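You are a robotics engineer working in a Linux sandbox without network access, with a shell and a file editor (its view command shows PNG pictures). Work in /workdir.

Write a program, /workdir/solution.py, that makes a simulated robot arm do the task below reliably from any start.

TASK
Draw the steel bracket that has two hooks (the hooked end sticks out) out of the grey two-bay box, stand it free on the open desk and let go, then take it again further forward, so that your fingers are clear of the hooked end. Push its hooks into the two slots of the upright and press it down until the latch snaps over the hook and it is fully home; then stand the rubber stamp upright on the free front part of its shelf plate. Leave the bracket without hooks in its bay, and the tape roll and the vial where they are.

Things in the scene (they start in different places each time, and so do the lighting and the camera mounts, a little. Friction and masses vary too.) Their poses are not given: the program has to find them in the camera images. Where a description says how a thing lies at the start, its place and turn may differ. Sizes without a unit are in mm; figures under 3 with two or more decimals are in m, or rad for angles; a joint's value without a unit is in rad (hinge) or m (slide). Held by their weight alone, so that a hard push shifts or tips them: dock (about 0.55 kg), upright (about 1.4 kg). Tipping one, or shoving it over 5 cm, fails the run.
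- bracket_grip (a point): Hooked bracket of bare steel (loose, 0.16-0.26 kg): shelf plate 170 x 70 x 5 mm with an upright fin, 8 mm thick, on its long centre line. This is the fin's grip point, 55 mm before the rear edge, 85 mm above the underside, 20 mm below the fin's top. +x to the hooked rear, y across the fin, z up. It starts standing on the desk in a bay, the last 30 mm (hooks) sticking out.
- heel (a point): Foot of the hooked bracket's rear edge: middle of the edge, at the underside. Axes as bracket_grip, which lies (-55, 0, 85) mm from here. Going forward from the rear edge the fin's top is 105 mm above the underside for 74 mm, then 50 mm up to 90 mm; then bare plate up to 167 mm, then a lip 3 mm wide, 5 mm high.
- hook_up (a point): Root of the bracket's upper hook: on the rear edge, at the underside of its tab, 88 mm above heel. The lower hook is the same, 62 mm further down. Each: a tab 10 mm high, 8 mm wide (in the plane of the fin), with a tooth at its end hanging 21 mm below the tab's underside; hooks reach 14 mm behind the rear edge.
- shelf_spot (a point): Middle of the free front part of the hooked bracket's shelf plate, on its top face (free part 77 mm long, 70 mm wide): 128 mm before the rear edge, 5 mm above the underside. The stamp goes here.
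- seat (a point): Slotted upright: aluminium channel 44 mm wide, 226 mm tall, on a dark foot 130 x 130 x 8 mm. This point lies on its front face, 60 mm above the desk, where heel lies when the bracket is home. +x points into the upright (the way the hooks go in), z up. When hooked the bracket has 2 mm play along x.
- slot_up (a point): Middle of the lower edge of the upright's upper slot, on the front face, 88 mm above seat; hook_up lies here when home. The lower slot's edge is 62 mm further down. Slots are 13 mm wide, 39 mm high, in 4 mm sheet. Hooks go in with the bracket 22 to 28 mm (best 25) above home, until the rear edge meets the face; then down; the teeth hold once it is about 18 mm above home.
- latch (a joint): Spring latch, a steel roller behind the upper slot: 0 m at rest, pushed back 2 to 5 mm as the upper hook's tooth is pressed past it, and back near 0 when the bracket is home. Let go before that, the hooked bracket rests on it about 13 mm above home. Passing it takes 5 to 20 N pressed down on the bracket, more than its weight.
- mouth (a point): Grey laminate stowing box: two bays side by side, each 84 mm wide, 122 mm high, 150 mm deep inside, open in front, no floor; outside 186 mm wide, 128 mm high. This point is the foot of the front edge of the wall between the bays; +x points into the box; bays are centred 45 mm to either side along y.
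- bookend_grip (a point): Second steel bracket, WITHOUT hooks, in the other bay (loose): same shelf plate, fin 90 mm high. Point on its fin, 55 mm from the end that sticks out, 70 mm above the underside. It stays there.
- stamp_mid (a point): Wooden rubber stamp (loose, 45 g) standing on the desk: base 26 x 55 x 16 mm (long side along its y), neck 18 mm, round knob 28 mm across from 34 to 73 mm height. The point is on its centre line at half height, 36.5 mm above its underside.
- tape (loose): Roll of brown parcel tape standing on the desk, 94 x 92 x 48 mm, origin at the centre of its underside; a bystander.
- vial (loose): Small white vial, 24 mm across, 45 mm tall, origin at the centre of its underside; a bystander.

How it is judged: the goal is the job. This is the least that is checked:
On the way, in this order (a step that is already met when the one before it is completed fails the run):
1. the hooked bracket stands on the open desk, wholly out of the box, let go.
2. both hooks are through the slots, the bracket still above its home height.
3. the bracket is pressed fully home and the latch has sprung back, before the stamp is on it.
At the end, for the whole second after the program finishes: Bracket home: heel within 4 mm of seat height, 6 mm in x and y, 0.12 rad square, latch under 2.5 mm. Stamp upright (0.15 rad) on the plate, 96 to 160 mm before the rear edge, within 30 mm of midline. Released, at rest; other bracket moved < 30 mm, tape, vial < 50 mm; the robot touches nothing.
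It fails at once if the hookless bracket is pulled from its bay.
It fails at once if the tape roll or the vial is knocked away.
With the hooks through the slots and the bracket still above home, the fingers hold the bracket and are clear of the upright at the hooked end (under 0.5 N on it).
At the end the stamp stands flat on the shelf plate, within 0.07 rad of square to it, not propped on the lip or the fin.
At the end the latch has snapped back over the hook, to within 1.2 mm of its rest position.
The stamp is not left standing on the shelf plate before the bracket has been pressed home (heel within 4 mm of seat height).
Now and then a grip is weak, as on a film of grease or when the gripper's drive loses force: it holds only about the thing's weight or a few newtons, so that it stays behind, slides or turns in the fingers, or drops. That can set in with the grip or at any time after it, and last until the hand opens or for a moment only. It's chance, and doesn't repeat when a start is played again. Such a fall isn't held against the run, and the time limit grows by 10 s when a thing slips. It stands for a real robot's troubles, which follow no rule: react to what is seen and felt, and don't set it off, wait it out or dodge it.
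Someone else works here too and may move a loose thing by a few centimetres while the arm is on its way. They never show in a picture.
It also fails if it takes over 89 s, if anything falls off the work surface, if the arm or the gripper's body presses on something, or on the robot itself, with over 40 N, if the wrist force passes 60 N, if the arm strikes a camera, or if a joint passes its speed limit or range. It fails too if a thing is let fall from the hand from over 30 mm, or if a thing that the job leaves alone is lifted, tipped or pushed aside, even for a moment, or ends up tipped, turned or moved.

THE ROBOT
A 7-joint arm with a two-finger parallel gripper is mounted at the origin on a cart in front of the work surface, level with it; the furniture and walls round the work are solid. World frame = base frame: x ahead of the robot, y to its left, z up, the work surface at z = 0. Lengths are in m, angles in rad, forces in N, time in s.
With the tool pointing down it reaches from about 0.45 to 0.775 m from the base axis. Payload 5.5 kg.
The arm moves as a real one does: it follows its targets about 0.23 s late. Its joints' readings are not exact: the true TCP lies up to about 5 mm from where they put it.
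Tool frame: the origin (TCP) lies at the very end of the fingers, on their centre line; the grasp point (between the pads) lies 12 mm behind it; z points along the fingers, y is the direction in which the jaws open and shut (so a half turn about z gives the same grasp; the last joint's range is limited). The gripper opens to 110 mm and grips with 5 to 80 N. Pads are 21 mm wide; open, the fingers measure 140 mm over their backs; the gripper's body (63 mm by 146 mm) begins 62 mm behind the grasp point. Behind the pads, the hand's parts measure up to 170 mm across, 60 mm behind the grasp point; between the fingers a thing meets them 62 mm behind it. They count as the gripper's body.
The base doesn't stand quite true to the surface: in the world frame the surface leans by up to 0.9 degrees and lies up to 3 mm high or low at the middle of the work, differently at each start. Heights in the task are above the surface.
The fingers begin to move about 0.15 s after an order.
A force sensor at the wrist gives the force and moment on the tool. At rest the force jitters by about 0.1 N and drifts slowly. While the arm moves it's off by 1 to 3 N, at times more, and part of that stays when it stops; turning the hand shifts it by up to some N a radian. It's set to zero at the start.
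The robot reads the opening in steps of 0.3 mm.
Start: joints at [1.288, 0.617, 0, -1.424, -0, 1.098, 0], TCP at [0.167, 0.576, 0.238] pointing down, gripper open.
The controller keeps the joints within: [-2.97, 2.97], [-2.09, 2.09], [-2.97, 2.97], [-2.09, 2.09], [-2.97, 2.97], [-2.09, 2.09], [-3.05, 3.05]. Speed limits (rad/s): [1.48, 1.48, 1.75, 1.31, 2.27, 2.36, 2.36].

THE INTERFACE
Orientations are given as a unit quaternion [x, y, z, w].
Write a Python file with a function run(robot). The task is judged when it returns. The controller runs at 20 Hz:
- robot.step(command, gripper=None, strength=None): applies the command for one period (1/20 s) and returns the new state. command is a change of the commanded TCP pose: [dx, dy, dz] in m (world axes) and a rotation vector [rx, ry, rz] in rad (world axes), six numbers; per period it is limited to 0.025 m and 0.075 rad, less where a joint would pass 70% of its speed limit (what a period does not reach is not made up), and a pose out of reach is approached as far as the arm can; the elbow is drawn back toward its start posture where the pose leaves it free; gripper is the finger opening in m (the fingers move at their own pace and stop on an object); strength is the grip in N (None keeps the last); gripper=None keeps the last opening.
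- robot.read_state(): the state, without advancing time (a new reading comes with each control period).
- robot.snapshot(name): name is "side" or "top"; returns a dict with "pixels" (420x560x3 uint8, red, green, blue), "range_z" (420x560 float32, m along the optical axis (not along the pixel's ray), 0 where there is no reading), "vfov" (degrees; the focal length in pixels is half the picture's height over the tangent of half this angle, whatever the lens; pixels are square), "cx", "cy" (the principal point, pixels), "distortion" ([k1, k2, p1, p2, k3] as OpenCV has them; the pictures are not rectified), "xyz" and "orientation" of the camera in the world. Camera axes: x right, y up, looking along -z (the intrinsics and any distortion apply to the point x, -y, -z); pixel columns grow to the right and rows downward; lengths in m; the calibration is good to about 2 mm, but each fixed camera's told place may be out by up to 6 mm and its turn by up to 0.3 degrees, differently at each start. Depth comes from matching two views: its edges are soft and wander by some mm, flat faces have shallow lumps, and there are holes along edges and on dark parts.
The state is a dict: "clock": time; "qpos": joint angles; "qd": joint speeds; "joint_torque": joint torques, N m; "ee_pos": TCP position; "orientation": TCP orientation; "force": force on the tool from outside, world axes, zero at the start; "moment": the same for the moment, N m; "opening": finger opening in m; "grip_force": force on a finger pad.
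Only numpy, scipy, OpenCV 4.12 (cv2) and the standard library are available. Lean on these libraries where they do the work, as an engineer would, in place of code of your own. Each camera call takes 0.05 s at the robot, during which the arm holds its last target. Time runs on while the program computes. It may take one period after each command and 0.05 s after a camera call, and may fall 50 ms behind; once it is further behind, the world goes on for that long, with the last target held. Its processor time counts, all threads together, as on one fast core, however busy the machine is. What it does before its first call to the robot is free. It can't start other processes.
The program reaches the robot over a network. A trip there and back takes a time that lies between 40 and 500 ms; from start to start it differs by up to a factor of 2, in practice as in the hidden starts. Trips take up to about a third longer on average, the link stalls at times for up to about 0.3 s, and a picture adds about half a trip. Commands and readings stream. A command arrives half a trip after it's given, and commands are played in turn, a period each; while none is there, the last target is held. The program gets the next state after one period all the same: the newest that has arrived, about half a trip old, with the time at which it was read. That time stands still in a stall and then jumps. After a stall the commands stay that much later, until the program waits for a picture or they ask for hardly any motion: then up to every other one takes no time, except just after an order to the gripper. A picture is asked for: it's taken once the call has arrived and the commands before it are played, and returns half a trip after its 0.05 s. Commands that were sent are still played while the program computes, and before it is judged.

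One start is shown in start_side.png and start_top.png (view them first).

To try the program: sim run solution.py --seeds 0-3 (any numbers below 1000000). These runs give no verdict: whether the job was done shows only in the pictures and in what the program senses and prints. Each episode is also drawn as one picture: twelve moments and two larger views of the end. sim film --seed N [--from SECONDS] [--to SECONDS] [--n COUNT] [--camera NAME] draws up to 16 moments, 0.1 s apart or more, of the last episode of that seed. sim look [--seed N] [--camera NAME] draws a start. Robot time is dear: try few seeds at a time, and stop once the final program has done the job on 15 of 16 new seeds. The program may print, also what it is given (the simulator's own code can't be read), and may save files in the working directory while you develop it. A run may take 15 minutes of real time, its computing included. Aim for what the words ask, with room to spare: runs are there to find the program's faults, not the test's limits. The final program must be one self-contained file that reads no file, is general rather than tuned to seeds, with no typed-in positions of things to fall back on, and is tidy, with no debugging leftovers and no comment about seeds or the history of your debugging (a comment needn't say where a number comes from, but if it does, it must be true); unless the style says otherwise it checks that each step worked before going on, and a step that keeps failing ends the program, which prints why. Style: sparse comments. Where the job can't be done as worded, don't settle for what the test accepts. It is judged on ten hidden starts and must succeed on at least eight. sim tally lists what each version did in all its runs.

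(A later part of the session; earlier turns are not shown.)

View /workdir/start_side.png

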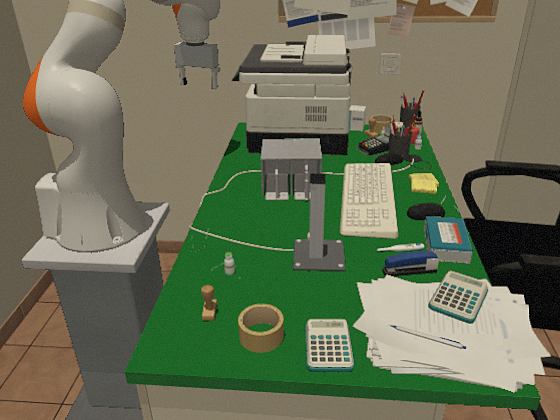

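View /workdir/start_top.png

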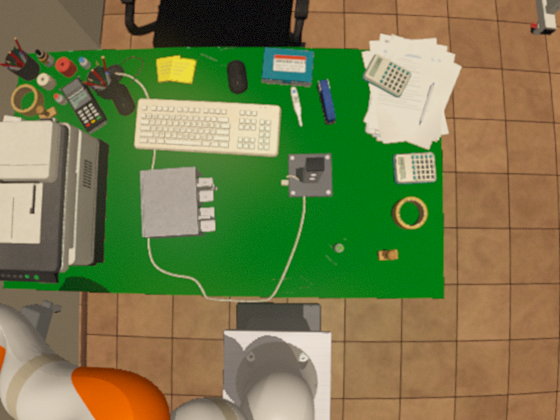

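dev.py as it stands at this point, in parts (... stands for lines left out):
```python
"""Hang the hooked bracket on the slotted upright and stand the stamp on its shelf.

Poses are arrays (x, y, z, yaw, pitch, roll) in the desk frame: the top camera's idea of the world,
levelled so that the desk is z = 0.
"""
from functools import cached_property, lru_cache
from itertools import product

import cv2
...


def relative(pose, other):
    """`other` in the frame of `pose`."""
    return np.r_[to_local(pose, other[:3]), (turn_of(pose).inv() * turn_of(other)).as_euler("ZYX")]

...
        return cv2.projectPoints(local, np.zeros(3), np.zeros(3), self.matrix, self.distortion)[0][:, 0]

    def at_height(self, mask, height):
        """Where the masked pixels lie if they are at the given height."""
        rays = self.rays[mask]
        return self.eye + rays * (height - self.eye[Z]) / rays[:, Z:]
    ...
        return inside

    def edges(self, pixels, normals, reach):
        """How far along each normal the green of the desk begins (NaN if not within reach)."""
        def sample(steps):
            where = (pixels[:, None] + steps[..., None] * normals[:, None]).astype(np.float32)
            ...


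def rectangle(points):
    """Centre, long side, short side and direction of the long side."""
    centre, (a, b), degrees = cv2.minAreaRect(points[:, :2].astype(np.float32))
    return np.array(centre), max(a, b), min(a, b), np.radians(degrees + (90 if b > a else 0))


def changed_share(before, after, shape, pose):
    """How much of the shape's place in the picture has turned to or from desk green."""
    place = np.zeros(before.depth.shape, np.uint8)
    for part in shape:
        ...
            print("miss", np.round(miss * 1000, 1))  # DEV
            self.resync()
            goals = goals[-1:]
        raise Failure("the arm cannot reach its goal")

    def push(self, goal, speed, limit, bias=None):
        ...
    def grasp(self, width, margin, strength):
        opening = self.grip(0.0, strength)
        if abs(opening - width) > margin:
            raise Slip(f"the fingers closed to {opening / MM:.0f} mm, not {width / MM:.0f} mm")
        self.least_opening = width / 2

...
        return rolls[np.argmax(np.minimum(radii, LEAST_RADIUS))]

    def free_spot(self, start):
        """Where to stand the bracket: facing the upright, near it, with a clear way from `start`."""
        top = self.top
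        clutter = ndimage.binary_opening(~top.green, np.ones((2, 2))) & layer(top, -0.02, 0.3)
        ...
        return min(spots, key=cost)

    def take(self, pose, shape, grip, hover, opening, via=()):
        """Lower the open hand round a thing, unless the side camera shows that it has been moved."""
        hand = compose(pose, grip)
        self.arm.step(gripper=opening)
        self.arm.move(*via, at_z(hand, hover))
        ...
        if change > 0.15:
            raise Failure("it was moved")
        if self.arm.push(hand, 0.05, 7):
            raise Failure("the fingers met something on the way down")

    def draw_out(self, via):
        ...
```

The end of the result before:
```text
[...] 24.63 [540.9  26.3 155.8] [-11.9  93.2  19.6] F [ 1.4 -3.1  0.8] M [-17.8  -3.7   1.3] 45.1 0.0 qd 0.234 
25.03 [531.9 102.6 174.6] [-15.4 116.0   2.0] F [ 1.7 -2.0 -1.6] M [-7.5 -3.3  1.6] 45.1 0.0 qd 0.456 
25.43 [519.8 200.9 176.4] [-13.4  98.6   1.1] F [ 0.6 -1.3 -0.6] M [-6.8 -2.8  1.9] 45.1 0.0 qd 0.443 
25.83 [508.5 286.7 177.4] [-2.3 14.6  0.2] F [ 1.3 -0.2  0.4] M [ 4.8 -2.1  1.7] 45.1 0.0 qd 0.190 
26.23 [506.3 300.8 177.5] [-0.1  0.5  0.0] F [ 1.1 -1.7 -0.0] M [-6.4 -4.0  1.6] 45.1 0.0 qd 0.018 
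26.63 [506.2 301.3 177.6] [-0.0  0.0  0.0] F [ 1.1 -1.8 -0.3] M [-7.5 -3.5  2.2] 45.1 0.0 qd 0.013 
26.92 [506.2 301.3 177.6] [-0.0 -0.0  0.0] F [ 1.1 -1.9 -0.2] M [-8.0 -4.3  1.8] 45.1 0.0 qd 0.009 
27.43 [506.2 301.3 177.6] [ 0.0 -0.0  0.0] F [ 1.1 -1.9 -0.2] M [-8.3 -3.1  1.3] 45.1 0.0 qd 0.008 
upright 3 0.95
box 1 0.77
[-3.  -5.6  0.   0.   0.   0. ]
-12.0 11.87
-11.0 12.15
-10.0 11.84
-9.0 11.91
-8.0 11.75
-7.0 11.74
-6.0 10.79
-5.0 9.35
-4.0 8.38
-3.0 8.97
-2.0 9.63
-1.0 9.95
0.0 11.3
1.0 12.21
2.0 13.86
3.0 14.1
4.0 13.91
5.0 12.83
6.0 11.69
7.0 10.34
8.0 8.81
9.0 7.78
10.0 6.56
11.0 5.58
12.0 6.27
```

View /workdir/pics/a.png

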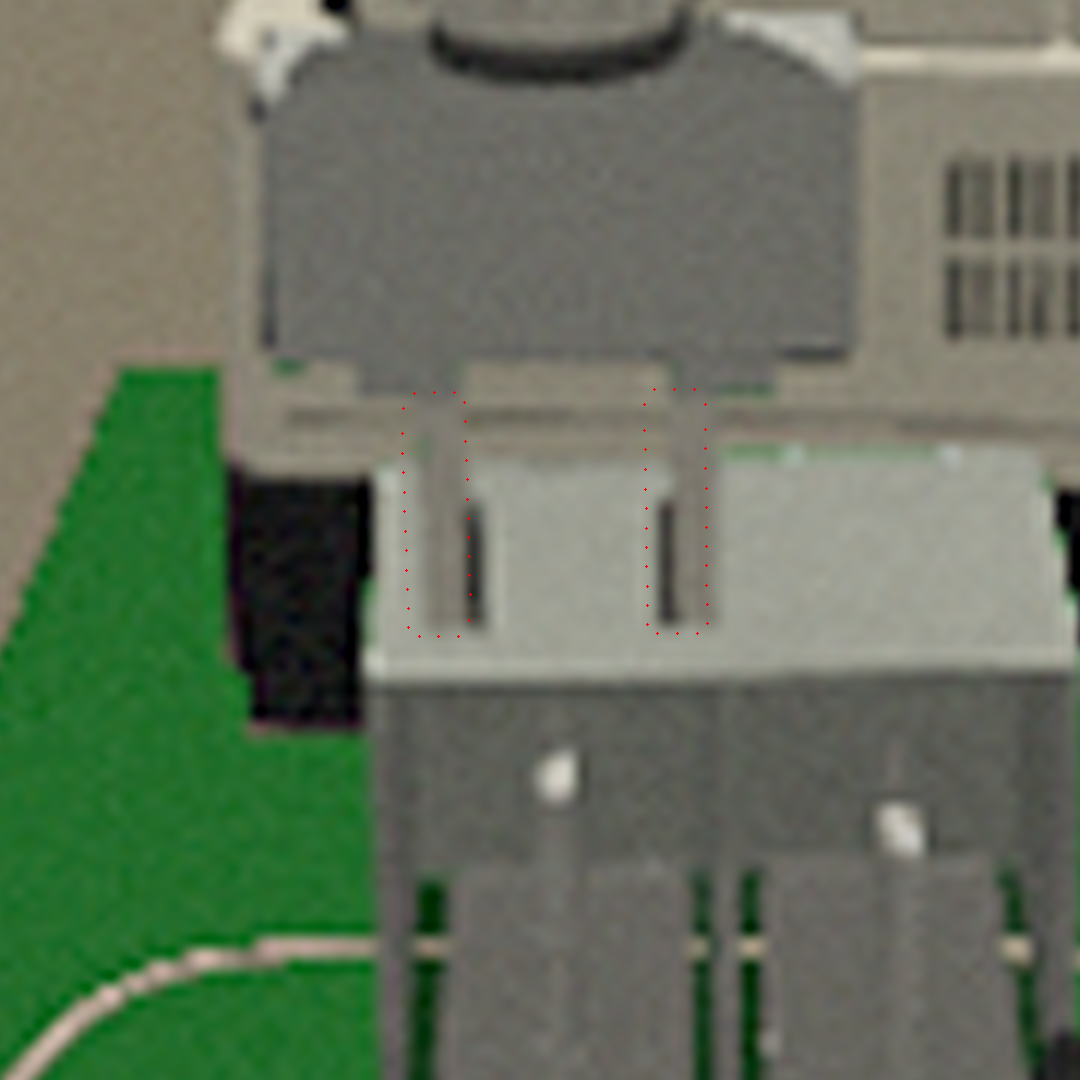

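```bash
cd /workdir; cat > src.py <<'E'
"""Hang the hooked bracket on the slotted upright and stand the stamp on its shelf.

Poses are arrays (x, y, z, yaw, pitch, roll) in the desk frame: the top camera's idea of the world,
levelled so that the desk is z = 0. Things are found roughly by depth, then measured by their
outlines against the green desk. The arm is tied to that frame by seeing its finger pads, and by
seeing where it has stood the bracket.
"""
from collections import Counter
from functools import cached_property, lru_cache
from itertools import product

import cv2
import numpy as np
from scipy import ndimage
from scipy.optimize import least_squares
from scipy.spatial import KDTree
from scipy.spatial.transform import Rotation

cv2.setNumThreads(1)

MM = 0.001
X, Y, Z, YAW, PITCH, ROLL = range(6)


class Failure(Exception):
    pass


# ---------------------------------------------------------------- geometry

def block(xs, ys, zs):
    return np.array(list(product(xs, ys, zs))) * MM


def cone(*rings):
    turn = np.linspace(0, 2 * np.pi, 12, endpoint=False)
    return np.array([(r * np.cos(a), r * np.sin(a), z) for r, z in rings for a in turn]) * MM


# Shapes are lists of convex parts. Origins: heel, middle of the foot, mouth, middle of the base.
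PLATE = block((-170, 0), (-35, 35), (0, 5))
BRACKET = [PLATE,
           block((-170, -167), (-35, 35), (0, 10)),
           block((-74, 0), (-4, 4), (5, 105)),
           block((-90, -74), (-4, 4), (5, 50)),
           block((0, 14), (-4, 4), (67, 98)),
           block((0, 14), (-4, 4), (5, 36))]
FOOT = [block((-65, 65), (-65, 65), (0, 8))]
BOX = [block((0, 156), (-93, 93), (0, 128))]
STAMP = [block((-13, 13), (-27.5, 27.5), (0, 16)),
         cone((9, 16), (9, 34)),
         cone((9, 34), (14, 64), (10, 72))]

BAY = 0.045
FIN = 0.008
KNOB = 0.027
SEAT_ON_FOOT = (-0.025, 0, 0.06)
SHELF_ON_BRACKET = (-0.128, 0, 0.005)
ENTRY_HEIGHT = 0.025
LATCH_HEIGHT = 0.013


def turn_of(pose):
    return Rotation.from_euler("ZYX", pose[YAW:])


def to_desk(pose, points):
    return turn_of(pose).apply(points) + pose[:3]


def to_local(pose, points):
    return (points - pose[:3]) @ turn_of(pose).as_matrix()


def compose(pose, local):
    return np.r_[to_desk(pose, local[:3]), (turn_of(pose) * turn_of(local)).as_euler("ZYX")]


def relative(pose, other):
    """`other` in the frame of `pose`."""
    return np.r_[to_local(pose, other[:3]), (turn_of(pose).inv() * turn_of(other)).as_euler("ZYX")]


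def offset(x=0.0, y=0.0, z=0.0, yaw=0.0, pitch=0.0, roll=0.0):
    return np.array([x, y, z, yaw, pitch, roll], float)


def shifted(pose, *args, **kwargs):
    return compose(pose, offset(*args, **kwargs))


def on_desk(xy, yaw):
    return offset(xy[X], xy[Y], yaw=yaw)


def at_z(pose, z):
    return np.r_[pose[:Z], z, pose[YAW:]]


def apart(a, b):
    return np.linalg.norm(a[..., :2] - b[:2], axis=-1)


def wrap(angle, period):
    return (angle + period / 2) % period - period / 2


def in_box(box, bracket):
    plate = to_local(box, to_desk(bracket, PLATE))
    return np.any((plate[:, X] > -0.01) & (abs(plate[:, Y]) < 0.093))


def exposed(box, bracket):
    """The bracket's shape as far as it can be seen outside the box."""
    length = 0.012 - relative(box, bracket)[X] if in_box(box, bracket) else 1.0
    return [np.maximum(part, [-length, -1, -1]) for part in BRACKET if part[:, X].max() > -length]


# ---------------------------------------------------------------- vision

GREEN = 0.25
# Red less half the green changes little with shadow, on the desk or on a thing.
EDGE_MIX = np.array([1.0, -0.5, 0.0])
FLAT = offset(0.02, 0.02, yaw=0.3)
IN_JAWS = offset(x=0.02, z=0.02, pitch=0.3)


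@lru_cache
def pixel_rays(shape, matrix, distortion):
    grid = np.indices(shape, np.float32)[::-1].reshape(2, -1).T
    flat = cv2.undistortPoints(grid[:, None].copy(), np.reshape(matrix, (3, 3)), np.array(distortion))
    return np.dstack([flat.reshape(*shape, 2), np.ones(shape, np.float32)])


def greenness(rgb):
    return (rgb[..., 1] - np.maximum(rgb[..., 0], rgb[..., 2])) / (rgb[..., 1] + 8)


class View:
    """The mean of some pictures from one camera; `level` and `shift` take world to desk frame."""

    def __init__(self, shots, level=Rotation.identity(), shift=0.0):
        shot = shots[0]
        self.rgb = np.mean([s["pixels"] for s in shots], axis=0, dtype=np.float32)
        ranges = np.array([s["range_z"] for s in shots])
        with np.errstate(invalid="ignore"):
            self.depth = ranges.sum(0) / (ranges > 0).sum(0, dtype=np.float32)
        focal = len(self.rgb) / 2 / np.tan(np.radians(shot["vfov"]) / 2)
        self.matrix = np.array([[focal, 0, shot["cx"]], [0, focal, shot["cy"]], [0, 0, 1]])
        self.distortion = np.array(shot["distortion"], float)
        self.turn = (level * Rotation.from_quat(shot["orientation"])).as_matrix() * [1, -1, -1]
        self.eye = level.apply(shot["xyz"]) + shift

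    @cached_property
    def rays(self):
        rays = pixel_rays(self.depth.shape, tuple(self.matrix.flat), tuple(self.distortion))
        return cv2.transform(rays, self.turn)

    @cached_property
    def cloud(self):
        return self.rays * self.depth[..., None] + self.eye.astype(np.float32)

    @cached_property
    def green(self):
        return greenness(self.rgb) > GREEN

    @cached_property
    def wooden(self):
        red, green, blue = np.moveaxis(self.rgb, 2, 0)
        return (red > 1.08 * green) & (red > 1.45 * blue)

    @cached_property
    def within_reach(self):
        radius = np.hypot(self.cloud[..., X], self.cloud[..., Y])
        return (radius > 0.3) & (radius < 0.85) & (self.cloud[..., X] > 0.2)

    def layer(self, low, high):
        return self.within_reach & (self.cloud[..., Z] > low) & (self.cloud[..., Z] < high)

    def inside(self, pose, xs, ys, zs=(-1, 1)):
        """Mask of the pixels that lie in a box given in the frame of `pose`."""
        low, high = np.transpose([xs, ys, zs])
        local = to_local(pose, self.cloud[self.within_reach])
        mask = self.within_reach.copy()
        mask[self.within_reach] = ((local > low) & (local < high)).all(1)
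        return mask

    def at_height(self, mask, height):
        """Where the masked pixels lie if they are at the given height."""
        rays = self.rays[mask]
        return self.eye + rays * (height - self.eye[Z]) / rays[:, Z:]

    def project(self, points):
        local = (points - self.eye) @ self.turn
        return cv2.projectPoints(local, np.zeros(3), np.zeros(3), self.matrix, self.distortion)[0][:, 0]

    def sample(self, pixels):
        return cv2.remap(self.rgb, pixels.astype(np.float32), None, cv2.INTER_LINEAR)

    def outline(self, shape, pose):
        """Points along the shape's outline, with their pixels and outward normals."""
        points, normals, hulls = [], [], []
        for part in shape:
            corners = self.project(to_desk(pose, part)).astype(np.float32)
            hull = cv2.convexHull(corners, returnPoints=False)[:, 0]
            hulls.append(corners[hull])
            for a, b in zip(hull, np.roll(hull, -1)):
                along = corners[b] - corners[a]
                length = np.linalg.norm(along)
                count = int(length / 1.5)
                share = (np.arange(count)[:, None] + 0.5) / max(count, 1)
                points.append(part[a] + share * (part[b] - part[a]))
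                normals.append(np.tile([along[1], -along[0]], (count, 1)) / length)
        points, normals = np.vstack(points), np.vstack(normals)
        pixels = self.project(to_desk(pose, points))
        free = [all(cv2.pointPolygonTest(hull, beyond, False) < 0 for hull in hulls)
                for beyond in (pixels + 1.5 * normals).tolist()]
        return points[free], pixels[free], normals[free]

    def edges(self, pixels, normals, reach):
        """How far along each normal the green of the desk begins (NaN if not within reach)."""
        def profile(steps):
            return self.sample(pixels[:, None] + steps[..., None] * normals[:, None])

        steps = np.arange(-reach - 1, reach + 1.1, 0.5)
        green = greenness(profile(steps[None])) > GREEN
        starts = ~green[:, :-3] & ~green[:, 1:-2] & green[:, 2:-1] & green[:, 3:]
        middles = steps[1:-2] + 0.25
        found = middles[np.argmin(np.where(starts, abs(middles), np.inf), axis=1)]
        window = np.linspace(-2, 2, 9)
        for _ in range(2):
            signal = profile(found[:, None] + window) @ EDGE_MIX
            span = signal[:, 0] - signal[:, -1]
            cover = np.clip((signal - signal[:, -1:]) / np.maximum(span, 1)[:, None], 0, 1)
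            found = found + np.trapezoid(cover, window) + window[0]
        return np.where(starts.any(1) & (span > 15), found, np.nan)


def robust_solve(rows, wanted, scale):
    return least_squares(lambda x: rows @ x - wanted, np.zeros(rows.shape[1]), lambda x: rows.copy(),
                         loss="cauchy", f_scale=scale, xtol=1e-4, ftol=1e-4)


def fit_outline(view, shape, guess, leeway, reaches=(4, 2, 1.5)):
    """Fit a shape's outline against the green desk. `leeway` is the doubt in each of the guess's
    own axes (0: fixed). Returns the pose and the share of the outline that was matched."""
    axes = np.diag(leeway)[leeway > 0]
    change = np.zeros(len(axes))
    for reach in reaches:
        pose = compose(guess, change @ axes)
        points, pixels, normals = view.outline(shape, pose)
        gaps = view.edges(pixels, normals, reach)
        seen = np.isfinite(gaps)
        nudged = np.array([view.project(to_desk(compose(pose, 0.01 * axis), points)) for axis in axes])
        slopes = ((nudged - pixels) * normals).sum(2).T / 0.01
        fit = robust_solve(np.vstack([slopes[seen], 0.3 * np.eye(len(axes))]),
                           np.r_[gaps[seen], -0.3 * change], reach / 4)
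        change = change + fit.x
    return compose(guess, change @ axes), np.sum(abs(fit.fun[:seen.sum()]) < 0.7) / len(gaps)


def best_fit(view, shape, guesses, least, leeway=FLAT):
    """The best fitting pose, or None if no guess leads to a match of at least that share."""
    fits = [fit_outline(view, shape, guess, leeway) for guess in guesses]
    pose, share = max(fits, key=lambda fit: fit[1], default=(None, 0))
    print("   fit", len(shape), len(guesses), round(share, 2))  # DEV
    return pose if share >= least else None


def required(pose, name):
    if pose is None:
        raise Failure(f"cannot see {name}")
    return pose


def blobs(mask, least):
    labels, _ = ndimage.label(mask, np.ones((3, 3)))
    return [labels == i for i in np.flatnonzero(np.bincount(labels.flat) >= least) if i]


def rectangle(points):
    """Centre, long side, short side and direction of the long side."""
    centre, (a, b), degrees = cv2.minAreaRect(points[:, :2].astype(np.float32))
    return np.array(centre), max(a, b), min(a, b), np.radians(degrees + (90 if b > a else 0))


def fit_desk(view):
    """Normal of the desk and a point on it."""
    points = view.cloud[ndimage.binary_erosion(view.green, iterations=3) & view.layer(-0.03, 0.03)][::7]
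    if len(points) < 300:
        raise Failure("cannot see the desk")
    middle = points[:, :2].mean(0)
    a, b, height = robust_solve(np.c_[points[:, :2] - middle, np.ones(len(points))], points[:, Z], 3 * MM).x
    return np.array([-a, -b, 1]), np.r_[middle, height]


def find_foot(top):
    """The upright's foot, +x into the slotted face, which is the one turned to the robot."""
    guesses = []
    for cap in blobs(top.layer(0.21, 0.24), 60):
        centre, long, short, yaw = rectangle(top.at_height(cap, 0.226))
        if long < 0.07 and short > 0.025:
            outward = np.arctan2(centre[Y], centre[X])
            yaw = outward + wrap(yaw - outward, np.pi / 2)
            guesses += [shifted(on_desk(centre, yaw + turn), 0.009) for turn in (-0.12, 0, 0.12)]
    return required(best_fit(top, FOOT, guesses, 0.5), "the upright")


def find_box(top):
    """The box's mouth: the long side that has fins before it."""
    def fins_before(mouth):
        return top.inside(mouth, (-0.04, -0.01), (-0.07, 0.07), (0.05, 0.11)).sum()

    guesses = []
    for roof in blobs(ndimage.binary_opening(top.layer(0.118, 0.138), iterations=2), 1500):
        centre, long, short, yaw = rectangle(top.at_height(roof, 0.128))
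        if abs(long - 0.186) < 0.025 and abs(short - 0.156) < 0.025:
            mouths = [shifted(on_desk(centre, yaw + side), -0.078) for side in (-np.pi / 2, np.pi / 2)]
            guesses.append(max(mouths, key=fins_before))
    return required(best_fit(top, BOX, guesses, 0.3), "the box")


def find_hooked_bay(top, box):
    """The hooked bracket's fin is the taller one and sticks out further."""
    def size(bay):
        fin = top.inside(box, (-0.12, -0.008), (bay - 0.02, bay + 0.02), (0.05, 0.125))
        points = to_local(box, top.cloud[fin])
        return np.percentile(points[:, Z], 90) - np.percentile(points[:, X], 5) if fin.sum() > 8 else 0

    print("   bays", np.array([size(-BAY), size(BAY)]))  # DEV
    return max((-BAY, BAY), key=size)


def find_bracket(top, box, bay, seat):
    """The hooked bracket standing on the desk, in its bay or out of it, or None."""
    others = (top.inside(box, (-0.006, 0.2), (-0.11, 0.11))
              | top.inside(box, (-0.06, 0), (-bay - 0.03, -bay + 0.03))
              | top.inside(seat, (-0.006, 0.08), (-0.04, 0.04))
              | ndimage.binary_dilation(top.cloud[..., Z] > 0.14, iterations=3))
    guesses = []
    for fin in blobs(top.layer(0.055, 0.12) & ~others, 15):
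        centre, long, short, yaw = rectangle(top.at_height(fin, 0.1))
        local = to_local(box, top.cloud[fin])
        if -0.015 < local[:, X].max() < 0 and abs(np.median(local[:, Y]) - bay) < 0.02:
            guess = shifted(box, local[:, X].min() + 0.011, bay, yaw=np.pi)
            return best_fit(top, exposed(box, guess), [guess], 0.25, offset(0.02, 0.02, yaw=0.004))
        if 0.06 < long < 0.13 and short < 0.04:
            guesses += [shifted(on_desk(centre, yaw + turn), 0.03) for turn in (0, np.pi)]
    return best_fit(top, BRACKET, guesses, 0.35)


def find_stamp(top):
    """The stamp standing on the desk, or None."""
    guesses = []
    for wood in blobs(ndimage.binary_closing(top.wooden & top.layer(-0.01, 0.09)), 60):
        knob = wood & (top.cloud[..., Z] > 0.056)
        if wood.sum() < 400 and knob.sum() > 8:
            centre = top.at_height(knob, 0.07).mean(0)
            yaw = rectangle(top.at_height(wood, 0.02))[3] + np.pi / 2
            guesses += [on_desk(centre, yaw + turn) for turn in (-0.35, 0, 0.35)]
    return best_fit(top, STAMP, guesses, 0.45)


def find_stamp_on(view, shelf):
    """The stamp standing on the shelf, placed by its knob and taken to lie across it, or None."""
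    knob = view.wooden & view.inside(shelf, (-0.06, 0.05), (-0.055, 0.055), (0.055, 0.085))
    if knob.sum() < 12:
        return None
    x, y, _ = np.median(to_local(shelf, view.cloud[knob]), axis=0)
    return shifted(shelf, x, y)


def changed_share(before, after, shape, pose):
    """How much of the shape's place in the picture has turned to or from desk green."""
    place = np.zeros(before.depth.shape, np.uint8)
    for part in shape:
        corners = before.project(to_desk(pose, part)).round().astype(np.int32)
        cv2.fillConvexPoly(place, cv2.convexHull(corners), 1)
    around = ndimage.binary_dilation(place, iterations=2)
    return np.sum(abs(greenness(before.rgb[around]) - greenness(after.rgb[around])) > 0.3) / place.sum()


def pad_offset(side, hand, opening):
    """How far along the jaw axis the pads, two thin dark lines, are from where the arm puts them."""
    shifts = np.arange(-15, 15.1, 0.5) * MM
    nearer = 0.006 * np.sign(to_local(hand, side.eye)[X])
    pads = np.array(list(product([nearer], np.array([-1, 1]) * (opening / 2 + 0.002), np.linspace(0.005, 0.025, 6))))
    pixels = np.array([side.project(to_desk(hand, pads + [0, shift, 0])) for shift in shifts])
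    left, middle, right = (side.sample(pixels + [du, 0]).mean(2) for du in (-2, 0, 2))
    darkness = np.maximum(np.minimum(left, right) - middle, 0).mean(1)
    print("   pads", shifts[darkness.argmax()] * 1000, darkness.max().round(1))  # DEV
    return shifts[darkness.argmax()] if darkness.max() > 12 else 0.0


class Cameras:
    """Both cameras, brought into the desk frame by the desk's plane, the upright and the box."""

    def __init__(self, robot):
        self.robot = robot
        self.frames = {}
        shots = {name: [robot.snapshot(name) for _ in range(2)] for name in ("top", "side")}
        for name in shots:
            normal, point = fit_desk(View(shots[name]))
            level = Rotation.align_vectors([0, 0, 1], normal)[0]
            self.frames[name] = level, point * [1, 1, 0] - level.apply(point)
        self.first_top = View(shots["top"], *self.frames["top"])
        self.foot, self.box = find_foot(self.first_top), find_box(self.first_top)

        level, shift = self.frames["side"]
        side = View(shots["side"], level, shift)
        foot = fit_outline(side, FOOT, self.foot, FLAT, (8, 4, 2, 1.5))[0]
        box = fit_outline(side, BOX, self.box + offset(*(foot - self.foot)[:2]), offset(0.01, 0.01))[0]
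        turn = Rotation.align_vectors((self.box - self.foot)[:3], (box - foot)[:3])[0]
        self.frames["side"] = turn * level, turn.apply(shift - foot[:3]) + self.foot[:3]
        self.first_side = View(shots["side"], *self.frames["side"])

    def view(self, name, count=1):
        return View([self.robot.snapshot(name) for _ in range(count)], *self.frames[name])

    def world_to_desk(self):
        """Both cameras' estimates of the transform, averaged at the box."""
        level = Rotation.concatenate([level for level, _ in self.frames.values()]).mean([0.6, 0.4])
        box = np.mean([turn.apply(self.box[:3] - shift, inverse=True)
                       for turn, shift in self.frames.values()], axis=0)
        return level, self.box[:3] - level.apply(box)


# ---------------------------------------------------------------- motion

PERIOD = 0.05
FINGERS_DOWN = Rotation.from_euler("y", np.pi)
WRIST = 0.284
LEAST_RADIUS = 0.44


def reachable(hands):
    """The first of the hand poses that keeps the wrist far enough out, else the best of them."""
    radii = [np.linalg.norm(to_desk(hand, [0, 0, WRIST])[:2]) for hand in hands]
    return hands[np.argmax(np.minimum(radii, LEAST_RADIUS))]


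def both_ways(most):
    return [sign * size for size in np.linspace(0, most, 12) for sign in (1, -1)]


class Arm:
    """Moves the hand in the desk frame. A hand pose has z up the fingers and y across the jaws."""

    def __init__(self, robot, level, shift):
        self.robot, self.level, self.shift = robot, level, shift
        self.state = robot.read_state()
        self.sent = self.reading
        self.least_opening = None

    @property
    def reading(self):
        return np.array(self.state["ee_pos"]), Rotation.from_quat(self.state["orientation"])

    def in_desk(self, position, turn):
        return np.r_[self.level.apply(position) + self.shift,
                     (self.level * turn * FINGERS_DOWN).as_euler("ZYX")]

    @property
    def target(self):
        return self.in_desk(*self.sent)

    @property
    def pose(self):
        return self.in_desk(*self.reading)

    @property
    def force(self):
        return self.level.apply(self.state["force"])

    def correct(self, sideways):
        """Take in that the hand is really this much further along its jaw axis."""
        self.shift = self.shift + turn_of(self.target).apply([0, sideways, 0])

    def step(self, pose=None, **grip):
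        command = np.zeros(6)
        if pose is not None:
            goal = (self.level.apply(pose[:3] - self.shift, inverse=True),
                    self.level.inv() * turn_of(pose) * FINGERS_DOWN)
            command = np.r_[goal[0] - self.sent[0], (goal[1] * self.sent[1].inv()).as_rotvec()]
            self.sent = goal
        self.state = self.robot.step(command, **grip)
        if self.least_opening and self.state["opening"] < self.least_opening:
            self.least_opening = None
            raise Failure("it slipped out of the fingers")

    def lag(self):
        """Distance from the target, 0.1 m counted for each radian."""
        return np.linalg.norm(relative(self.target, self.pose) * [1, 1, 1, 0.1, 0.1, 0.1])

    def settle(self, close=0.4 * MM):
        """Wait until the hand is on its target or has stopped short of it."""
        history = []
        while self.lag() > close and len(history) < 40:
            self.step()
            history.append((self.state["clock"], self.lag()))
            recent = [lag for clock, lag in history if clock > self.state["clock"] - 0.3]
            if self.state["clock"] > history[0][0] + 0.6 and len(recent) > 3 and np.ptp(recent) < 0.15 * MM:
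                return

    def path(self, goals, speeds):
        """Poses, a period apart, from the target through the goals, corners and ends rounded off."""
        poses = np.array([self.target, *goals])
        legs = np.diff(poses, axis=0)
        times = np.maximum(np.linalg.norm(legs[:, :3], axis=1) / speeds,
                           np.linalg.norm(legs[:, 3:], axis=1) / np.minimum(1.2, 7 * np.array(speeds)))
        times = np.r_[0, np.cumsum(times + 1e-6)]
        window = np.hanning(9 if np.max(speeds) > 0.05 else 5)[1:-1]
        ticks = np.arange(2 - len(window), times[-1] / PERIOD + len(window)) * PERIOD
        return np.transpose([np.convolve(np.interp(ticks, times, axis), window / window.sum(), "valid")
                             for axis in poses.T])

    def move(self, *goals, speed=0.25, close=0.4 * MM):
        for _ in range(3):
            for pose in self.path(goals, speed):
                self.step(pose)
            self.settle(close)
            if self.lag() < max(close, 1.2 * MM):
                return
            print("miss", relative(self.target, self.pose))  # DEV
            # The controller dropped part of a command: start again from where the arm is.
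            self.sent = self.reading
            goals, speed = goals[-1:], np.min(speed)
        raise Failure("the arm cannot reach its goal")

    def push(self, *legs):
        """Move along legs (goal, speed, force limit) that lie in one line. On meeting a leg's
        limit, stop, take back the overshoot and return True."""
        direction = legs[-1][0][:3] - self.target[:3]
        direction /= np.linalg.norm(direction)
        goals, speeds, limits = zip(*legs)
        ends = [goal[:3] @ direction for goal in goals[:-1]]
        rest = self.force
        for pose in [*self.path(goals, speeds), *[goals[-1]] * 20]:
            self.step(pose)
            here = self.pose
            if (rest - self.force) @ direction > limits[np.searchsorted(ends, here[:3] @ direction)]:
                self.step(pose - offset(*direction) * ((pose - here)[:3] @ direction))
                for _ in range(6):
                    self.step()
                return True
            if np.linalg.norm((goals[-1] - here)[:3]) < 0.4 * MM:
                break
        return False

    def grip(self, opening, strength=None):
        self.least_opening = None
        first = self.state["opening"]
        self.step(gripper=opening, strength=strength)
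        history = []
        while abs(self.state["opening"] - opening) > 2 * MM and len(history) < 40:
            self.step()
            history.append((self.state["clock"], self.state["opening"]))
            recent = [width for clock, width in history if clock > self.state["clock"] - 0.16]
            if abs(recent[-1] - first) > 2 * MM and len(recent) > 2 and np.ptp(recent) < 0.4 * MM:
                break
        return self.state["opening"]

    def grasp(self, width, margin, strength):
        opening = self.grip(0.0, strength)
        if abs(opening - width) > margin:
            raise Failure(f"the fingers closed to {opening / MM:.0f} mm, not {width / MM:.0f} mm")
        self.least_opening = width / 2


# ---------------------------------------------------------------- the job

FRONT_GRIP = offset(x=-0.053, z=0.077)
KNOB_GRIP = offset(z=0.05)
FIN_OPENING = 0.045
KNOB_OPENING = 0.056
TRIES = 4
# Sideways and upward offsets at which the hooks are offered to the slots.
SEARCH = np.array([(0, 0), (3, 0), (-3, 0), (0, 3), (0, -3), (6, 0), (-6, 0)]) * MM


class Job:
    def __init__(self, robot):
        self.cameras = cameras = Cameras(robot)
        self.top, self.side = cameras.first_top, cameras.first_side
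        self.box, self.foot = cameras.box, cameras.foot
        self.bay = find_hooked_bay(self.top, self.box)
        self.bracket = required(find_bracket(self.top, self.box, self.bay, self.seat), "the hooked bracket")
        self.arm = Arm(robot, *cameras.world_to_desk())
        self.calibrated = self.hooked = self.stamp_placed = False
        self.suspect = np.full(6, np.inf)
        print("seat", self.seat, "box", self.box, "bracket", self.bracket)  # DEV

    @property
    def seat(self):
        return shifted(self.foot, *SEAT_ON_FOOT)

    @property
    def home(self):
        return self.hooked and relative(self.seat, self.bracket)[Z] < 3.5 * MM

    @property
    def shelf(self):
        return shifted(self.bracket, *SHELF_ON_BRACKET)

    def next_step(self):
        if self.home:
            return None if self.stamp_placed else self.place_stamp
        if self.hooked:
            return self.press_again
        return self.hang if self.calibrated else self.stand_free

    def do(self):
        self.swing_in()
        failures = Counter()
        while step := self.next_step():
            name = step.__name__.replace("_", " ")
            print("==", name)  # DEV
            try:
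                step()
            except Failure as why:
                failures[name] += 1
                print(f"{name}: {why}")
                if failures[name] == TRIES:
                    raise Failure(f"'{name}' failed {TRIES} times") from why
                self.recover()

    # Looking

    def swing_in(self):
        """Leave the start pose on a tight arc, inside the tall things at the desk's end."""
        start = self.arm.target
        angles = np.linspace(np.arctan2(start[Y], start[X]), np.arctan2(self.box[Y], self.box[X]), 5)
        yaws = np.linspace(start[YAW], self.bracket[YAW], 6)
        self.arm.step(gripper=FIN_OPENING)
        self.arm.move(*[offset(0.46 * np.cos(a), 0.46 * np.sin(a), start[Z], yaw)
                        for a, yaw in zip(angles[:-1], yaws)], speed=0.28, close=1.0)

    def lookouts(self):
        """Places for the hand that leave the top camera a view, the furthest from the bracket first."""
        over_box = at_z(self.box, 0.2) * np.r_[[max(1, 0.52 / np.linalg.norm(self.box[:2]))] * 2, 1, 0, 0, 0]
        by_upright = at_z(shifted(self.seat, -0.12), 0.3) * [1, 1, 1, 0, 0, 0]
        middle = shifted(self.bracket, -0.085)
        return [by_upright, over_box] if apart(middle, over_box) < 0.16 else [over_box, by_upright]

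    def look(self, lookout):
        here = self.arm.target
        clear = max(here[Z], 0.21 if self.hooked else 0.16)
        self.arm.move(at_z(here, clear), lookout + offset(yaw=here[YAW]), close=0.01)
        self.top, self.side = self.cameras.view("top", 2), self.cameras.view("side")
        foot = best_fit(self.top, FOOT, [self.foot], 0.6)
        print("foot", relative(self.foot, foot) if foot is not None else None)  # DEV
        self.foot = self.foot if foot is None else foot

    def locate_bracket(self):
        for lookout in self.lookouts():
            self.look(lookout)
            self.hooked = self.top.inside(self.seat, (-0.16, -0.1), (-0.03, 0.03), (-0.01, 0.025)).sum() > 200
            if self.hooked:
                found = self.see_hanging(self.side)
            else:
                found = find_bracket(self.top, self.box, self.bay, self.seat)
            if found is not None:
                self.bracket = found
                return
        raise Failure("cannot see the hooked bracket standing or hanging anywhere")

    def see_hanging(self, side):
        pose = best_fit(side, BRACKET, [self.seat, shifted(self.seat, z=LATCH_HEIGHT)], 0.25, IN_JAWS)
        if pose is not None:
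            local = relative(self.seat, pose)
            print("hanging", local)  # DEV
            if abs(local[X]) < 0.006 and -0.005 < local[Z] < 0.019 and abs(local[PITCH]) < 0.1:
                return pose
        return None

    def see_held(self, grip):
        """The bracket's pose in the fingers, in which it can only slide and pitch, or None."""
        side, hand = self.cameras.view("side"), self.arm.pose
        unslipped = relative(grip, offset())
        pose = best_fit(side, BRACKET, [compose(hand, unslipped)], 0.5, IN_JAWS)
        if pose is None:
            slips = [offset(z=z, pitch=pitch) for z, pitch in product((0, -0.018), (-0.15, 0, 0.15))]
            pose = best_fit(side, BRACKET, [compose(compose(hand, slip), unslipped) for slip in slips], 0.3, IN_JAWS)
        return pose

    def recover(self):
        self.arm.grip(max(FIN_OPENING, self.arm.state["opening"]))
        if self.home:
            self.look(self.lookouts()[0])
        else:
            self.locate_bracket()

    # Handling

    def take(self, pose, shape, grip, hover, opening, via=()):
        """Lower the open hand round a thing, unless the side camera shows that it has been moved.
        Returns the grip, which is pitched if the arm's reach needs it."""
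        arm = self.arm
        hand = reachable([shifted(compose(pose, grip), pitch=pitch) for pitch in both_ways(0.4)])
        arm.step(gripper=opening)
        arm.move(*via, at_z(hand, pose[Z] + hover), close=1.2 * MM)
        side = self.cameras.view("side")
        change = changed_share(self.side, side, shape, pose)
        print("change", change)  # DEV
        if change > 0.2 and apart(pose, self.suspect) > 0.004:
            self.suspect = pose
            raise Failure("it has been moved")
        if not self.calibrated and in_box(self.box, pose):
            arm.correct(pad_offset(side, arm.pose, arm.state["opening"]))
            arm.move(at_z(hand, pose[Z] + hover), speed=0.05, close=2 * MM)
        if arm.push((hand, 0.055, 6)):
            raise Failure("the fingers met something on the way down")
        return relative(pose, hand)

    def free_spot(self, start):
        """Where to stand the bracket: facing the upright, near it, with a clear way from `start`."""
        top = self.top
        own = top.inside(self.bracket, (-0.183, 0.027), (-0.043, 0.043))
        clutter = ndimage.binary_opening(~top.green, np.ones((2, 2))) & top.layer(-0.02, 0.24) & ~own
        tree = KDTree(top.cloud[clutter][:, :2])
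        rim = np.array(list(product(np.linspace(-0.17, 0.01, 7), (-0.035, 0, 0.035), [0])))

        def crowding(poses, room):
            points = np.vstack([to_desk(pose, rim)[:, :2] for pose in poses])
            return np.sum(np.maximum(room - tree.query(points, distance_upper_bound=room)[0], 0))

        def cost(spot):
            return apart(spot, self.seat) + 3 * crowding([spot], 0.035) + crowding(np.linspace(start, spot, 6)[1:-1], 0.025)

        spots = [at_z(shifted(self.seat, x, y), 0)
                 for x, y in product(np.arange(-0.15, 0.03, 0.02), np.arange(0.14, 0.3, 0.02))]
        spots = [spot for spot in spots if np.linalg.norm(compose(spot, FRONT_GRIP)[:2]) > LEAST_RADIUS + 0.03]
        return min(spots, key=cost)

    def stand_free(self):
        """Draw the bracket out by its rear end and stand it on the open desk, facing the upright."""
        arm = self.arm
        if in_box(self.box, self.bracket):
            out = -relative(self.box, self.bracket)[X]
            grip = offset(x=max(0.028 - out, -0.035), z=0.08)
            way = [shifted(self.box, -max(out, x), self.bay, z, yaw=np.pi)
                   for x, z in ((0, 0.005), (0.09, 0.007), (0.15, 0.014), (0.215, 0.014))]
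            speeds = [0.02, 0.1, 0.12, 0.12]
        else:
            grip = offset(x=-0.035, z=0.08)
            way, speeds = [at_z(self.bracket, 0.014)], [0.04]
        spot = self.free_spot(way[-1])
        print("spot", spot)  # DEV
        way += list(np.linspace(way[-1], at_z(spot, 0.008), 5)[1:])
        grip = self.take(self.bracket, exposed(self.box, self.bracket)[:1], grip, 0.15, FIN_OPENING)
        arm.grasp(FIN, 0.003, 70)
        # Close to the robot's base the bracket is rolled a little, which keeps the wrist in reach.
        hands = [reachable([compose(shifted(pose, roll=roll), grip) for roll in both_ways(0.24)]) for pose in way]
        try:
            arm.move(*hands, speed=speeds + [0.15] * 4, close=1.2 * MM)
        finally:
            self.bracket = compose(arm.pose, relative(grip, offset()))
        self.set_down(spot, grip, 0.008)

    def set_down(self, spot, grip, speed):
        """Stand the bracket down and see where it is. The jaws had it centred, so its sideways
        miss is the error between the arm and the top camera."""
        arm = self.arm
        self.bracket = spot
        arm.push((compose(at_z(spot, -0.005), grip), speed, 2.5))
        print("hand", relative(spot, arm.pose), "grip", grip)  # DEV
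        centred = abs(arm.state["opening"] - FIN) < 1.2 * MM
        arm.grip(FIN_OPENING)
        before = self.cameras.view("side")
        self.locate_bracket()
        miss = relative(spot, self.bracket)
        print("miss", miss, changed_share(before, self.side, [PLATE], self.bracket))  # DEV
        if (centred and abs(miss[Y]) < 0.018 and abs(miss[YAW]) < 0.03
                and changed_share(before, self.side, [PLATE], self.bracket) < 0.1):
            arm.correct(miss[Y])
            self.calibrated = True
        elif not self.calibrated:
            raise Failure("the bracket is not where it was stood")

    def hang(self):
        """Take the bracket further forward, put its hooks through the slots and press it home."""
        arm, seat = self.arm, self.seat
        grip = self.take(self.bracket, [PLATE], FRONT_GRIP, 0.135, FIN_OPENING)
        arm.grasp(FIN, 0.003, 80)
        x, y = relative(seat, self.bracket)[:2]
        x = min(x, -0.04)
        ready = shifted(seat, -0.028, 0, ENTRY_HEIGHT)
        way = [at_z(self.bracket, 0.012), shifted(seat, x, np.clip(y, -0.09, 0.09), ENTRY_HEIGHT),
               shifted(seat, -0.04, np.clip(y, -0.015, 0.015), ENTRY_HEIGHT), ready]
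        arm.move(*[compose(pose, grip) for pose in way], speed=[0.06, 0.15, 0.15, 0.1])

        held = self.see_held(grip)
        slip = None if held is None else relative(ready, held)
        print("slip", slip)  # DEV
        if slip is None or abs(slip[X]) > 0.005 or abs(slip[Z]) > 0.004 or abs(slip[PITCH]) > 0.04:
            self.put_back(grip)
            raise Failure("the bracket shifted in the fingers")
        # The camera's height is no surer than the arm's, so the two are averaged.
        grip = relative(compose(ready, slip * [1, 0, 0.5, 0, 1, 0]), arm.pose)

        entered = self.enter(grip)
        seated = entered and self.press(shifted(arm.target, z=-ENTRY_HEIGHT))
        if not seated and self.see_hanging(self.cameras.view("side")) is None and self.back_out(grip):
            self.put_back(grip)
            raise Failure("the hooks did not go into the slots")
        self.let_go_of_hooked()

    def enter(self, grip):
        """Push the hooks in until the rear edge meets the face, searching if they are stopped."""
        arm = self.arm
        for y, z in SEARCH:
            def hand(x):
                return compose(shifted(self.seat, x, y, ENTRY_HEIGHT + z), grip)

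            arm.move(hand(-0.019), speed=0.025, close=1.2 * MM)
            touched = arm.push((hand(-0.01), 0.007, 1.4), (hand(-0.005), 0.012, 1.4), (hand(0.008), 0.005, 1.4))
            depth = relative(hand(0), arm.target)[X]
            print("enter", y, z, touched, depth * 1000)  # DEV
            if not touched:
                return False
            if depth > -0.006:
                arm.move(hand(depth - 0.7 * MM), speed=0.02)
                for side in (0.006, -0.006):  # PROBE
                    arm.push((shifted(hand(depth - 0.7 * MM), y=side), 0.004, 1.2))  # PROBE
                    print("side", relative(hand(0), arm.target)[Y] * 1000)  # PROBE
                    arm.move(hand(depth - 0.7 * MM), speed=0.02)  # PROBE
                arm.correct(-y)
                return True
            arm.move(hand(-0.019), speed=0.025, close=1.2 * MM)
        return False

    def press(self, home):
        """Press down past the latch, gently before and after it. True if the stop is felt at home."""
        arm = self.arm
        legs = [(shifted(home, z=0.018), 0.012, 8), (shifted(home, z=0.0035), 0.012, 30),
                (shifted(home, z=-0.006), 0.004, 12)]
        stopped = arm.push(*[leg for leg in legs if leg[0][Z] < arm.target[Z]])
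        print("press", stopped, relative(home, arm.target))  # DEV
        return stopped and relative(home, arm.target)[Z] < 0.005

    def back_out(self, grip):
        """Take the bracket away from the upright. False if its hooks hold it there."""
        arm = self.arm
        raised = at_z(arm.target, compose(shifted(self.seat, z=ENTRY_HEIGHT), grip)[Z])
        if raised[Z] > arm.target[Z] + 0.004 and arm.push((raised, 0.015, 6)):
            return False
        return not arm.push((shifted(arm.target, -0.006), 0.008, 2), (shifted(arm.target, -0.03), 0.03, 3))

    def put_back(self, grip):
        """Return a badly held bracket to the open desk, levelled as far as the camera shows it."""
        arm = self.arm
        held = self.see_held(grip)
        height = 0.04 if held is None else 0.008
        grip = grip if held is None else relative(held, arm.pose)
        spot = self.free_spot(shifted(self.seat, -0.045, 0.1))
        way = [shifted(self.seat, -0.045, 0, ENTRY_HEIGHT), shifted(self.seat, -0.045, 0.1, ENTRY_HEIGHT),
               at_z(spot, 0.05), at_z(spot, height)]
        arm.move(*[compose(pose, grip) for pose in way], speed=0.13, close=1.2 * MM)
        self.bracket = spot
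        arm.push((compose(at_z(spot, -0.005), grip), 0.01, 2.5))

    def let_go_of_hooked(self):
        self.hooked, self.bracket = True, shifted(self.seat, z=LATCH_HEIGHT)
        self.arm.grip(FIN_OPENING)
        self.arm.move(at_z(self.arm.target, 0.21), speed=0.2, close=0.02)
        self.bracket = required(self.see_hanging(self.cameras.view("side")), "the bracket on the upright")
        if not self.home:
            print("the bracket rests on the latch")

    def press_again(self):
        """Take the bracket where it rests on the latch and press it home."""
        height = relative(self.seat, self.bracket)[Z]
        self.take(self.bracket, [PLATE], FRONT_GRIP, 0.135, FIN_OPENING,
                  [at_z(self.arm.target, 0.25), at_z(shifted(self.seat, -0.1, 0.05), 0.25)]
                  if apart(self.arm.target, self.seat) > 0.1 else [])
        self.arm.grasp(FIN, 0.003, 80)
        self.press(self.arm.target - offset(z=height))
        self.let_go_of_hooked()
        if not self.home:
            raise Failure("it did not pass the latch")

    def place_stamp(self):
        arm, shelf = self.arm, self.shelf
        stamp = find_stamp_on(self.top, shelf)
        if stamp is None:
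            stamp = required(find_stamp(self.top), "the stamp standing anywhere")
        elif self.stands_well(stamp):
            self.stamp_placed = True
            return
        stamp[YAW] = shelf[YAW] + wrap(stamp[YAW] - shelf[YAW], np.pi)
        print("stamp", stamp)  # DEV
        via = [at_z(shifted(self.seat, -0.11), 0.21), at_z(stamp, stamp[Z] + 0.17)]
        grip = self.take(stamp, STAMP, KNOB_GRIP, 0.125, KNOB_OPENING, via)
        arm.grasp(KNOB, 0.006, 15)
        print("opening", arm.state["opening"])  # DEV
        above = shifted(shelf, z=0.028)
        beside = shifted(above, y=np.clip(relative(shelf, stamp)[Y], -0.08, 0.08))
        arm.move(*[compose(pose, grip) for pose in (at_z(stamp, above[Z]), beside, above)], speed=0.2, close=1.2 * MM)
        self.cameras.view("side")  # DEV
        touched = arm.push((compose(shifted(shelf, z=0.005), grip), 0.02, 2), (compose(shifted(shelf, z=-0.006), grip), 0.006, 1.2))
        print("shelf", touched, relative(compose(shelf, grip), arm.target))  # DEV
        arm.grip(KNOB_OPENING)
        arm.move(at_z(arm.target, 0.22), speed=0.15, close=0.01)
        stamp = required(find_stamp_on(self.cameras.view("side"), shelf), "the stamp on the shelf")
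        print("placed", relative(shelf, stamp))  # DEV
        if not self.stands_well(stamp):
            raise Failure("the stamp is off its spot")
        self.stamp_placed = True

    def stands_well(self, stamp):
        x, y = relative(self.shelf, stamp)[:2]
        return abs(x) < 0.016 and abs(y) < 0.022


def run(robot):
    try:
        Job(robot).do()
        print("done: the bracket is home and the stamp stands on it")
    except Failure as why:
        print(f"stopped: {why}")
E
cat > mk.sh <<'E'
cat src.py log.py > dev.py
grep -v '# PROBE' src.py | cat - log.py > dev2.py
grep -v '# DEV\|# PROBE' src.py > solution.py
E
sh mk.sh; sim run dev.py --seeds 1-3
```

```text
seed 1: ran (76.79 s, 0.11 s of it while the program computed)
  peaks (forces smoothed over 0.04 s; joint_speed as a share of its limit): {'wrist_N': 7.17, 'joint_speed': 0.62}
  printed:
      0.0    fit 1 3 0.92
      0.0    fit 1 1 0.54
      0.0    bays [139.0, 111.1]
      0.0    fit 4 1 0.61
      0.6 seat [626.2, -115.0, 60.0, 179.9, 0.0, 0.0] box [482.3, 223.3, 0.0, 1530.2, 0.0, 0.0] bracket [527.1, 188.5, 0.0, -1612.1, 0.0, 0.0]
      3.0 == stand free
      3.0 spot [580.5, 80.0, 0.0, 179.9, 0.0, 0.0]
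      4.7 change 0.0
      4.7    pads 7.0 27.2
     13.5 hand [-5.1, -0.0, 81.8, -0.0, 0.4, -0.0] grip [-4.9, 0.0, 80.0, 0.0, 0.0, 0.0]
     15.9    fit 1 1 0.6
     15.9 foot None
     15.9    fit 6 2 0.55
     15.9 miss [2.4, 9.5, 0.0, 2.6, 0.0, 0.0] 0.0010141987829614604
     15.9 == hang
     18.2 change 0.0010141987829614604
     23.2    fit 6 1 0.66
     23.2 slip [2.3, 0.2, -4.6, -0.0, -2.2, 0.1]
     23.2    fit 6 1 0.66
     28.7 hang: the bracket shifted in the fingers
     31.1    fit 1 1 0.65
     31.1 foot [0.5, 0.8, 0.0, -3.3, 0.0, 0.0]
     31.1    fit 6 2 0.57
     31.1 == hang
     33.6 change 0.0
     38.9    fit 6 1 0.67
     38.9 slip [2.7, 0.3, -4.7, -0.0, -5.4, 0.1]
     38.9    fit 6 1 0.69
     44.4 hang: the bracket shifted in the fingers
     46.8    fit 1 1 0.63
     46.8 foot [0.0, 0.0, 0.0, -1.3, 0.0, 0.0]
     46.8    fit 6 2 0.56
     46.8 == hang
     49.2 change 0.0010695187165775401
     54.5    fit 6 1 0.67
     54.5 slip [2.6, 0.3, -4.7, -0.0, -3.3, 0.1]
     54.5    fit 6 1 0.68
     59.9 hang: the bracket shifted in the fingers
     62.2    fit 1 1 0.63
     62.2 foot [0.0, 0.0, 0.0, -0.2, 0.0, 0.0]
     62.2    fit 6 2 0.56
     62.2 == hang
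     64.7 change 0.0
     69.9    fit 6 1 0.67
     69.9 slip [2.5, 0.2, -4.8, -0.0, -2.5, 0.1]
     69.9    fit 6 1 0.68
     75.4 hang: the bracket shifted in the fingers
     75.4 stopped: 'hang' failed 4 times
    log 40511
seed 2: ran (54.88 s, 0.12 s of it while the program computed)
  peaks (forces smoothed over 0.04 s; joint_speed as a share of its limit): {'wrist_N': 28.4, 'joint_speed': 0.64}; upsets: ['upright was moved 19 mm at 13.9 s']
  printed:
      0.0    fit 1 3 0.98
      0.0    fit 1 1 0.6
      0.0    bays [107.9, 127.5]
      0.0    fit 4 1 0.53
      0.7 seat [625.9, -135.3, 60.0, -165.6, 0.0, 0.0] box [524.3, 327.2, 0.0, 1394.2, 0.0, 0.0] bracket [475.1, 303.7, 0.0, -1748.9, 0.0, 0.0]
      3.1 == stand free
      3.1 spot [540.5, 20.9, 0.0, -165.6, 0.0, 0.0]
      4.9 change 0.005076142131979695
      4.9    pads 7.0 61.3
     14.3 hand [-3.7, 0.7, 81.4, -0.0, 0.2, -0.0] grip [-3.8, 0.0, 80.0, 0.0, 0.0, 0.0]
     17.0    fit 1 1 1.0
     17.0 foot [18.4, -6.0, 0.0, 4.6, 0.0, 0.0]
     17.0    fit 6 4 0.6
     17.0 miss [4.8, 9.0, 0.0, 19.6, 0.0, 0.0] 0.0010319917440660474
     17.0 == hang
     19.8 change 0.0
     25.8    fit 6 1 0.75
     25.8 slip [0.2, 0.8, -3.1, -0.0, 2.0, 0.0]
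     29.8 enter 0.0 0.0 True -1.7087841762320666
     32.5 side 5.2744946657262926
     34.4 side 0.5979619215934623
     39.3 press True [-0.0, 0.0, -2.4, -0.0, -0.0, 0.0]
     40.5    fit 6 2 0.63
     40.5 hanging [-0.6, 0.0, -2.9, -0.0, -15.7, 0.0]
     40.5 == place stamp
     40.5    fit 3 3 0.89
     40.5 stamp [540.5, -390.6, 0.0, -379.6, 0.0, 0.0]
     43.0 change 0.0
     46.4 opening 0.025784
     51.8 shelf True [-0.0, 0.0, 0.5, 0.0, -0.0, 0.0]
     53.4 placed [3.5, -9.1, 0.0, 0.0, 0.0, 0.0]
     53.4 done: the bracket is home and the stamp stands on it
    log 37000
seed 3: stopped at 44.33 s: the force at the wrist passed 60 N (44.33 s, 0.1 s of it while the program computed)
  peaks (forces smoothed over 0.04 s; joint_speed as a share of its limit): {'wrist_N': 60.78, 'joint_speed': 0.62}; upsets: ['upright was moved 25 mm at 9.8 s']
  printed:
      0.0    fit 1 3 0.93
      0.0    fit 1 1 0.56
      0.0    bays [109.2, 131.8]
      0.0    fit 4 1 0.44
      0.7 seat [605.2, -140.4, 60.0, 35.3, 0.0, 0.0] box [505.6, 229.1, 0.0, 1434.3, 0.0, 0.0] bracket [457.9, 202.4, 0.0, -1707.2, 0.0, 0.0]
      3.0 == stand free
      3.0 spot [548.2, 57.7, 0.0, 35.3, 0.0, 0.0]
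      4.8 change 0.0048543689320388345
      4.8    pads 7.5 60.4
     14.1 hand [-5.0, 0.1, 79.5, -0.0, 0.5, -0.1] grip [-4.9, -0.0, 80.0, 0.0, 0.0, 0.0]
     16.3    fit 1 1 0.4
     16.3 foot None
     16.3    fit 6 2 0.55
     16.3 miss [0.5, 5.8, 0.0, 10.6, 0.0, 0.0] 0.015167930660888408
     16.3 == hang
     18.3 change 0.011917659804983749
     23.4    fit 6 1 0.57
     23.4 slip [0.4, 0.3, -3.6, -0.0, -1.6, 0.0]
     29.1 enter 0.0 0.0 False 7.999987847339261
     29.1    fit 6 2 0.29
     29.1 hanging [4.1, -0.0, 3.6, 0.0, 45.4, 0.0]
     30.3    fit 6 2 0.17
     30.3 hang: cannot see the bracket on the upright
     32.5    fit 1 1 0.77
     32.5 foot [17.1, 27.1, 0.0, 215.4, 0.0, 0.0]
     32.5    fit 6 2 0.47
     32.5 == hang
     35.3 change 0.001440922190201729
     39.5    fit 6 1 0.73
     39.5 slip [0.9, -0.2, 5.2, -0.4, -49.6, 0.1]
     39.5    fit 6 1 0.73
    log 36767
seed 1 drawn, picture: /workdir/pics/film_12_1.png
seed 2 drawn, picture: /workdir/pics/film_12_2.png
seed 3 drawn, picture: /workdir/pics/film_12_3.png
3 run
```

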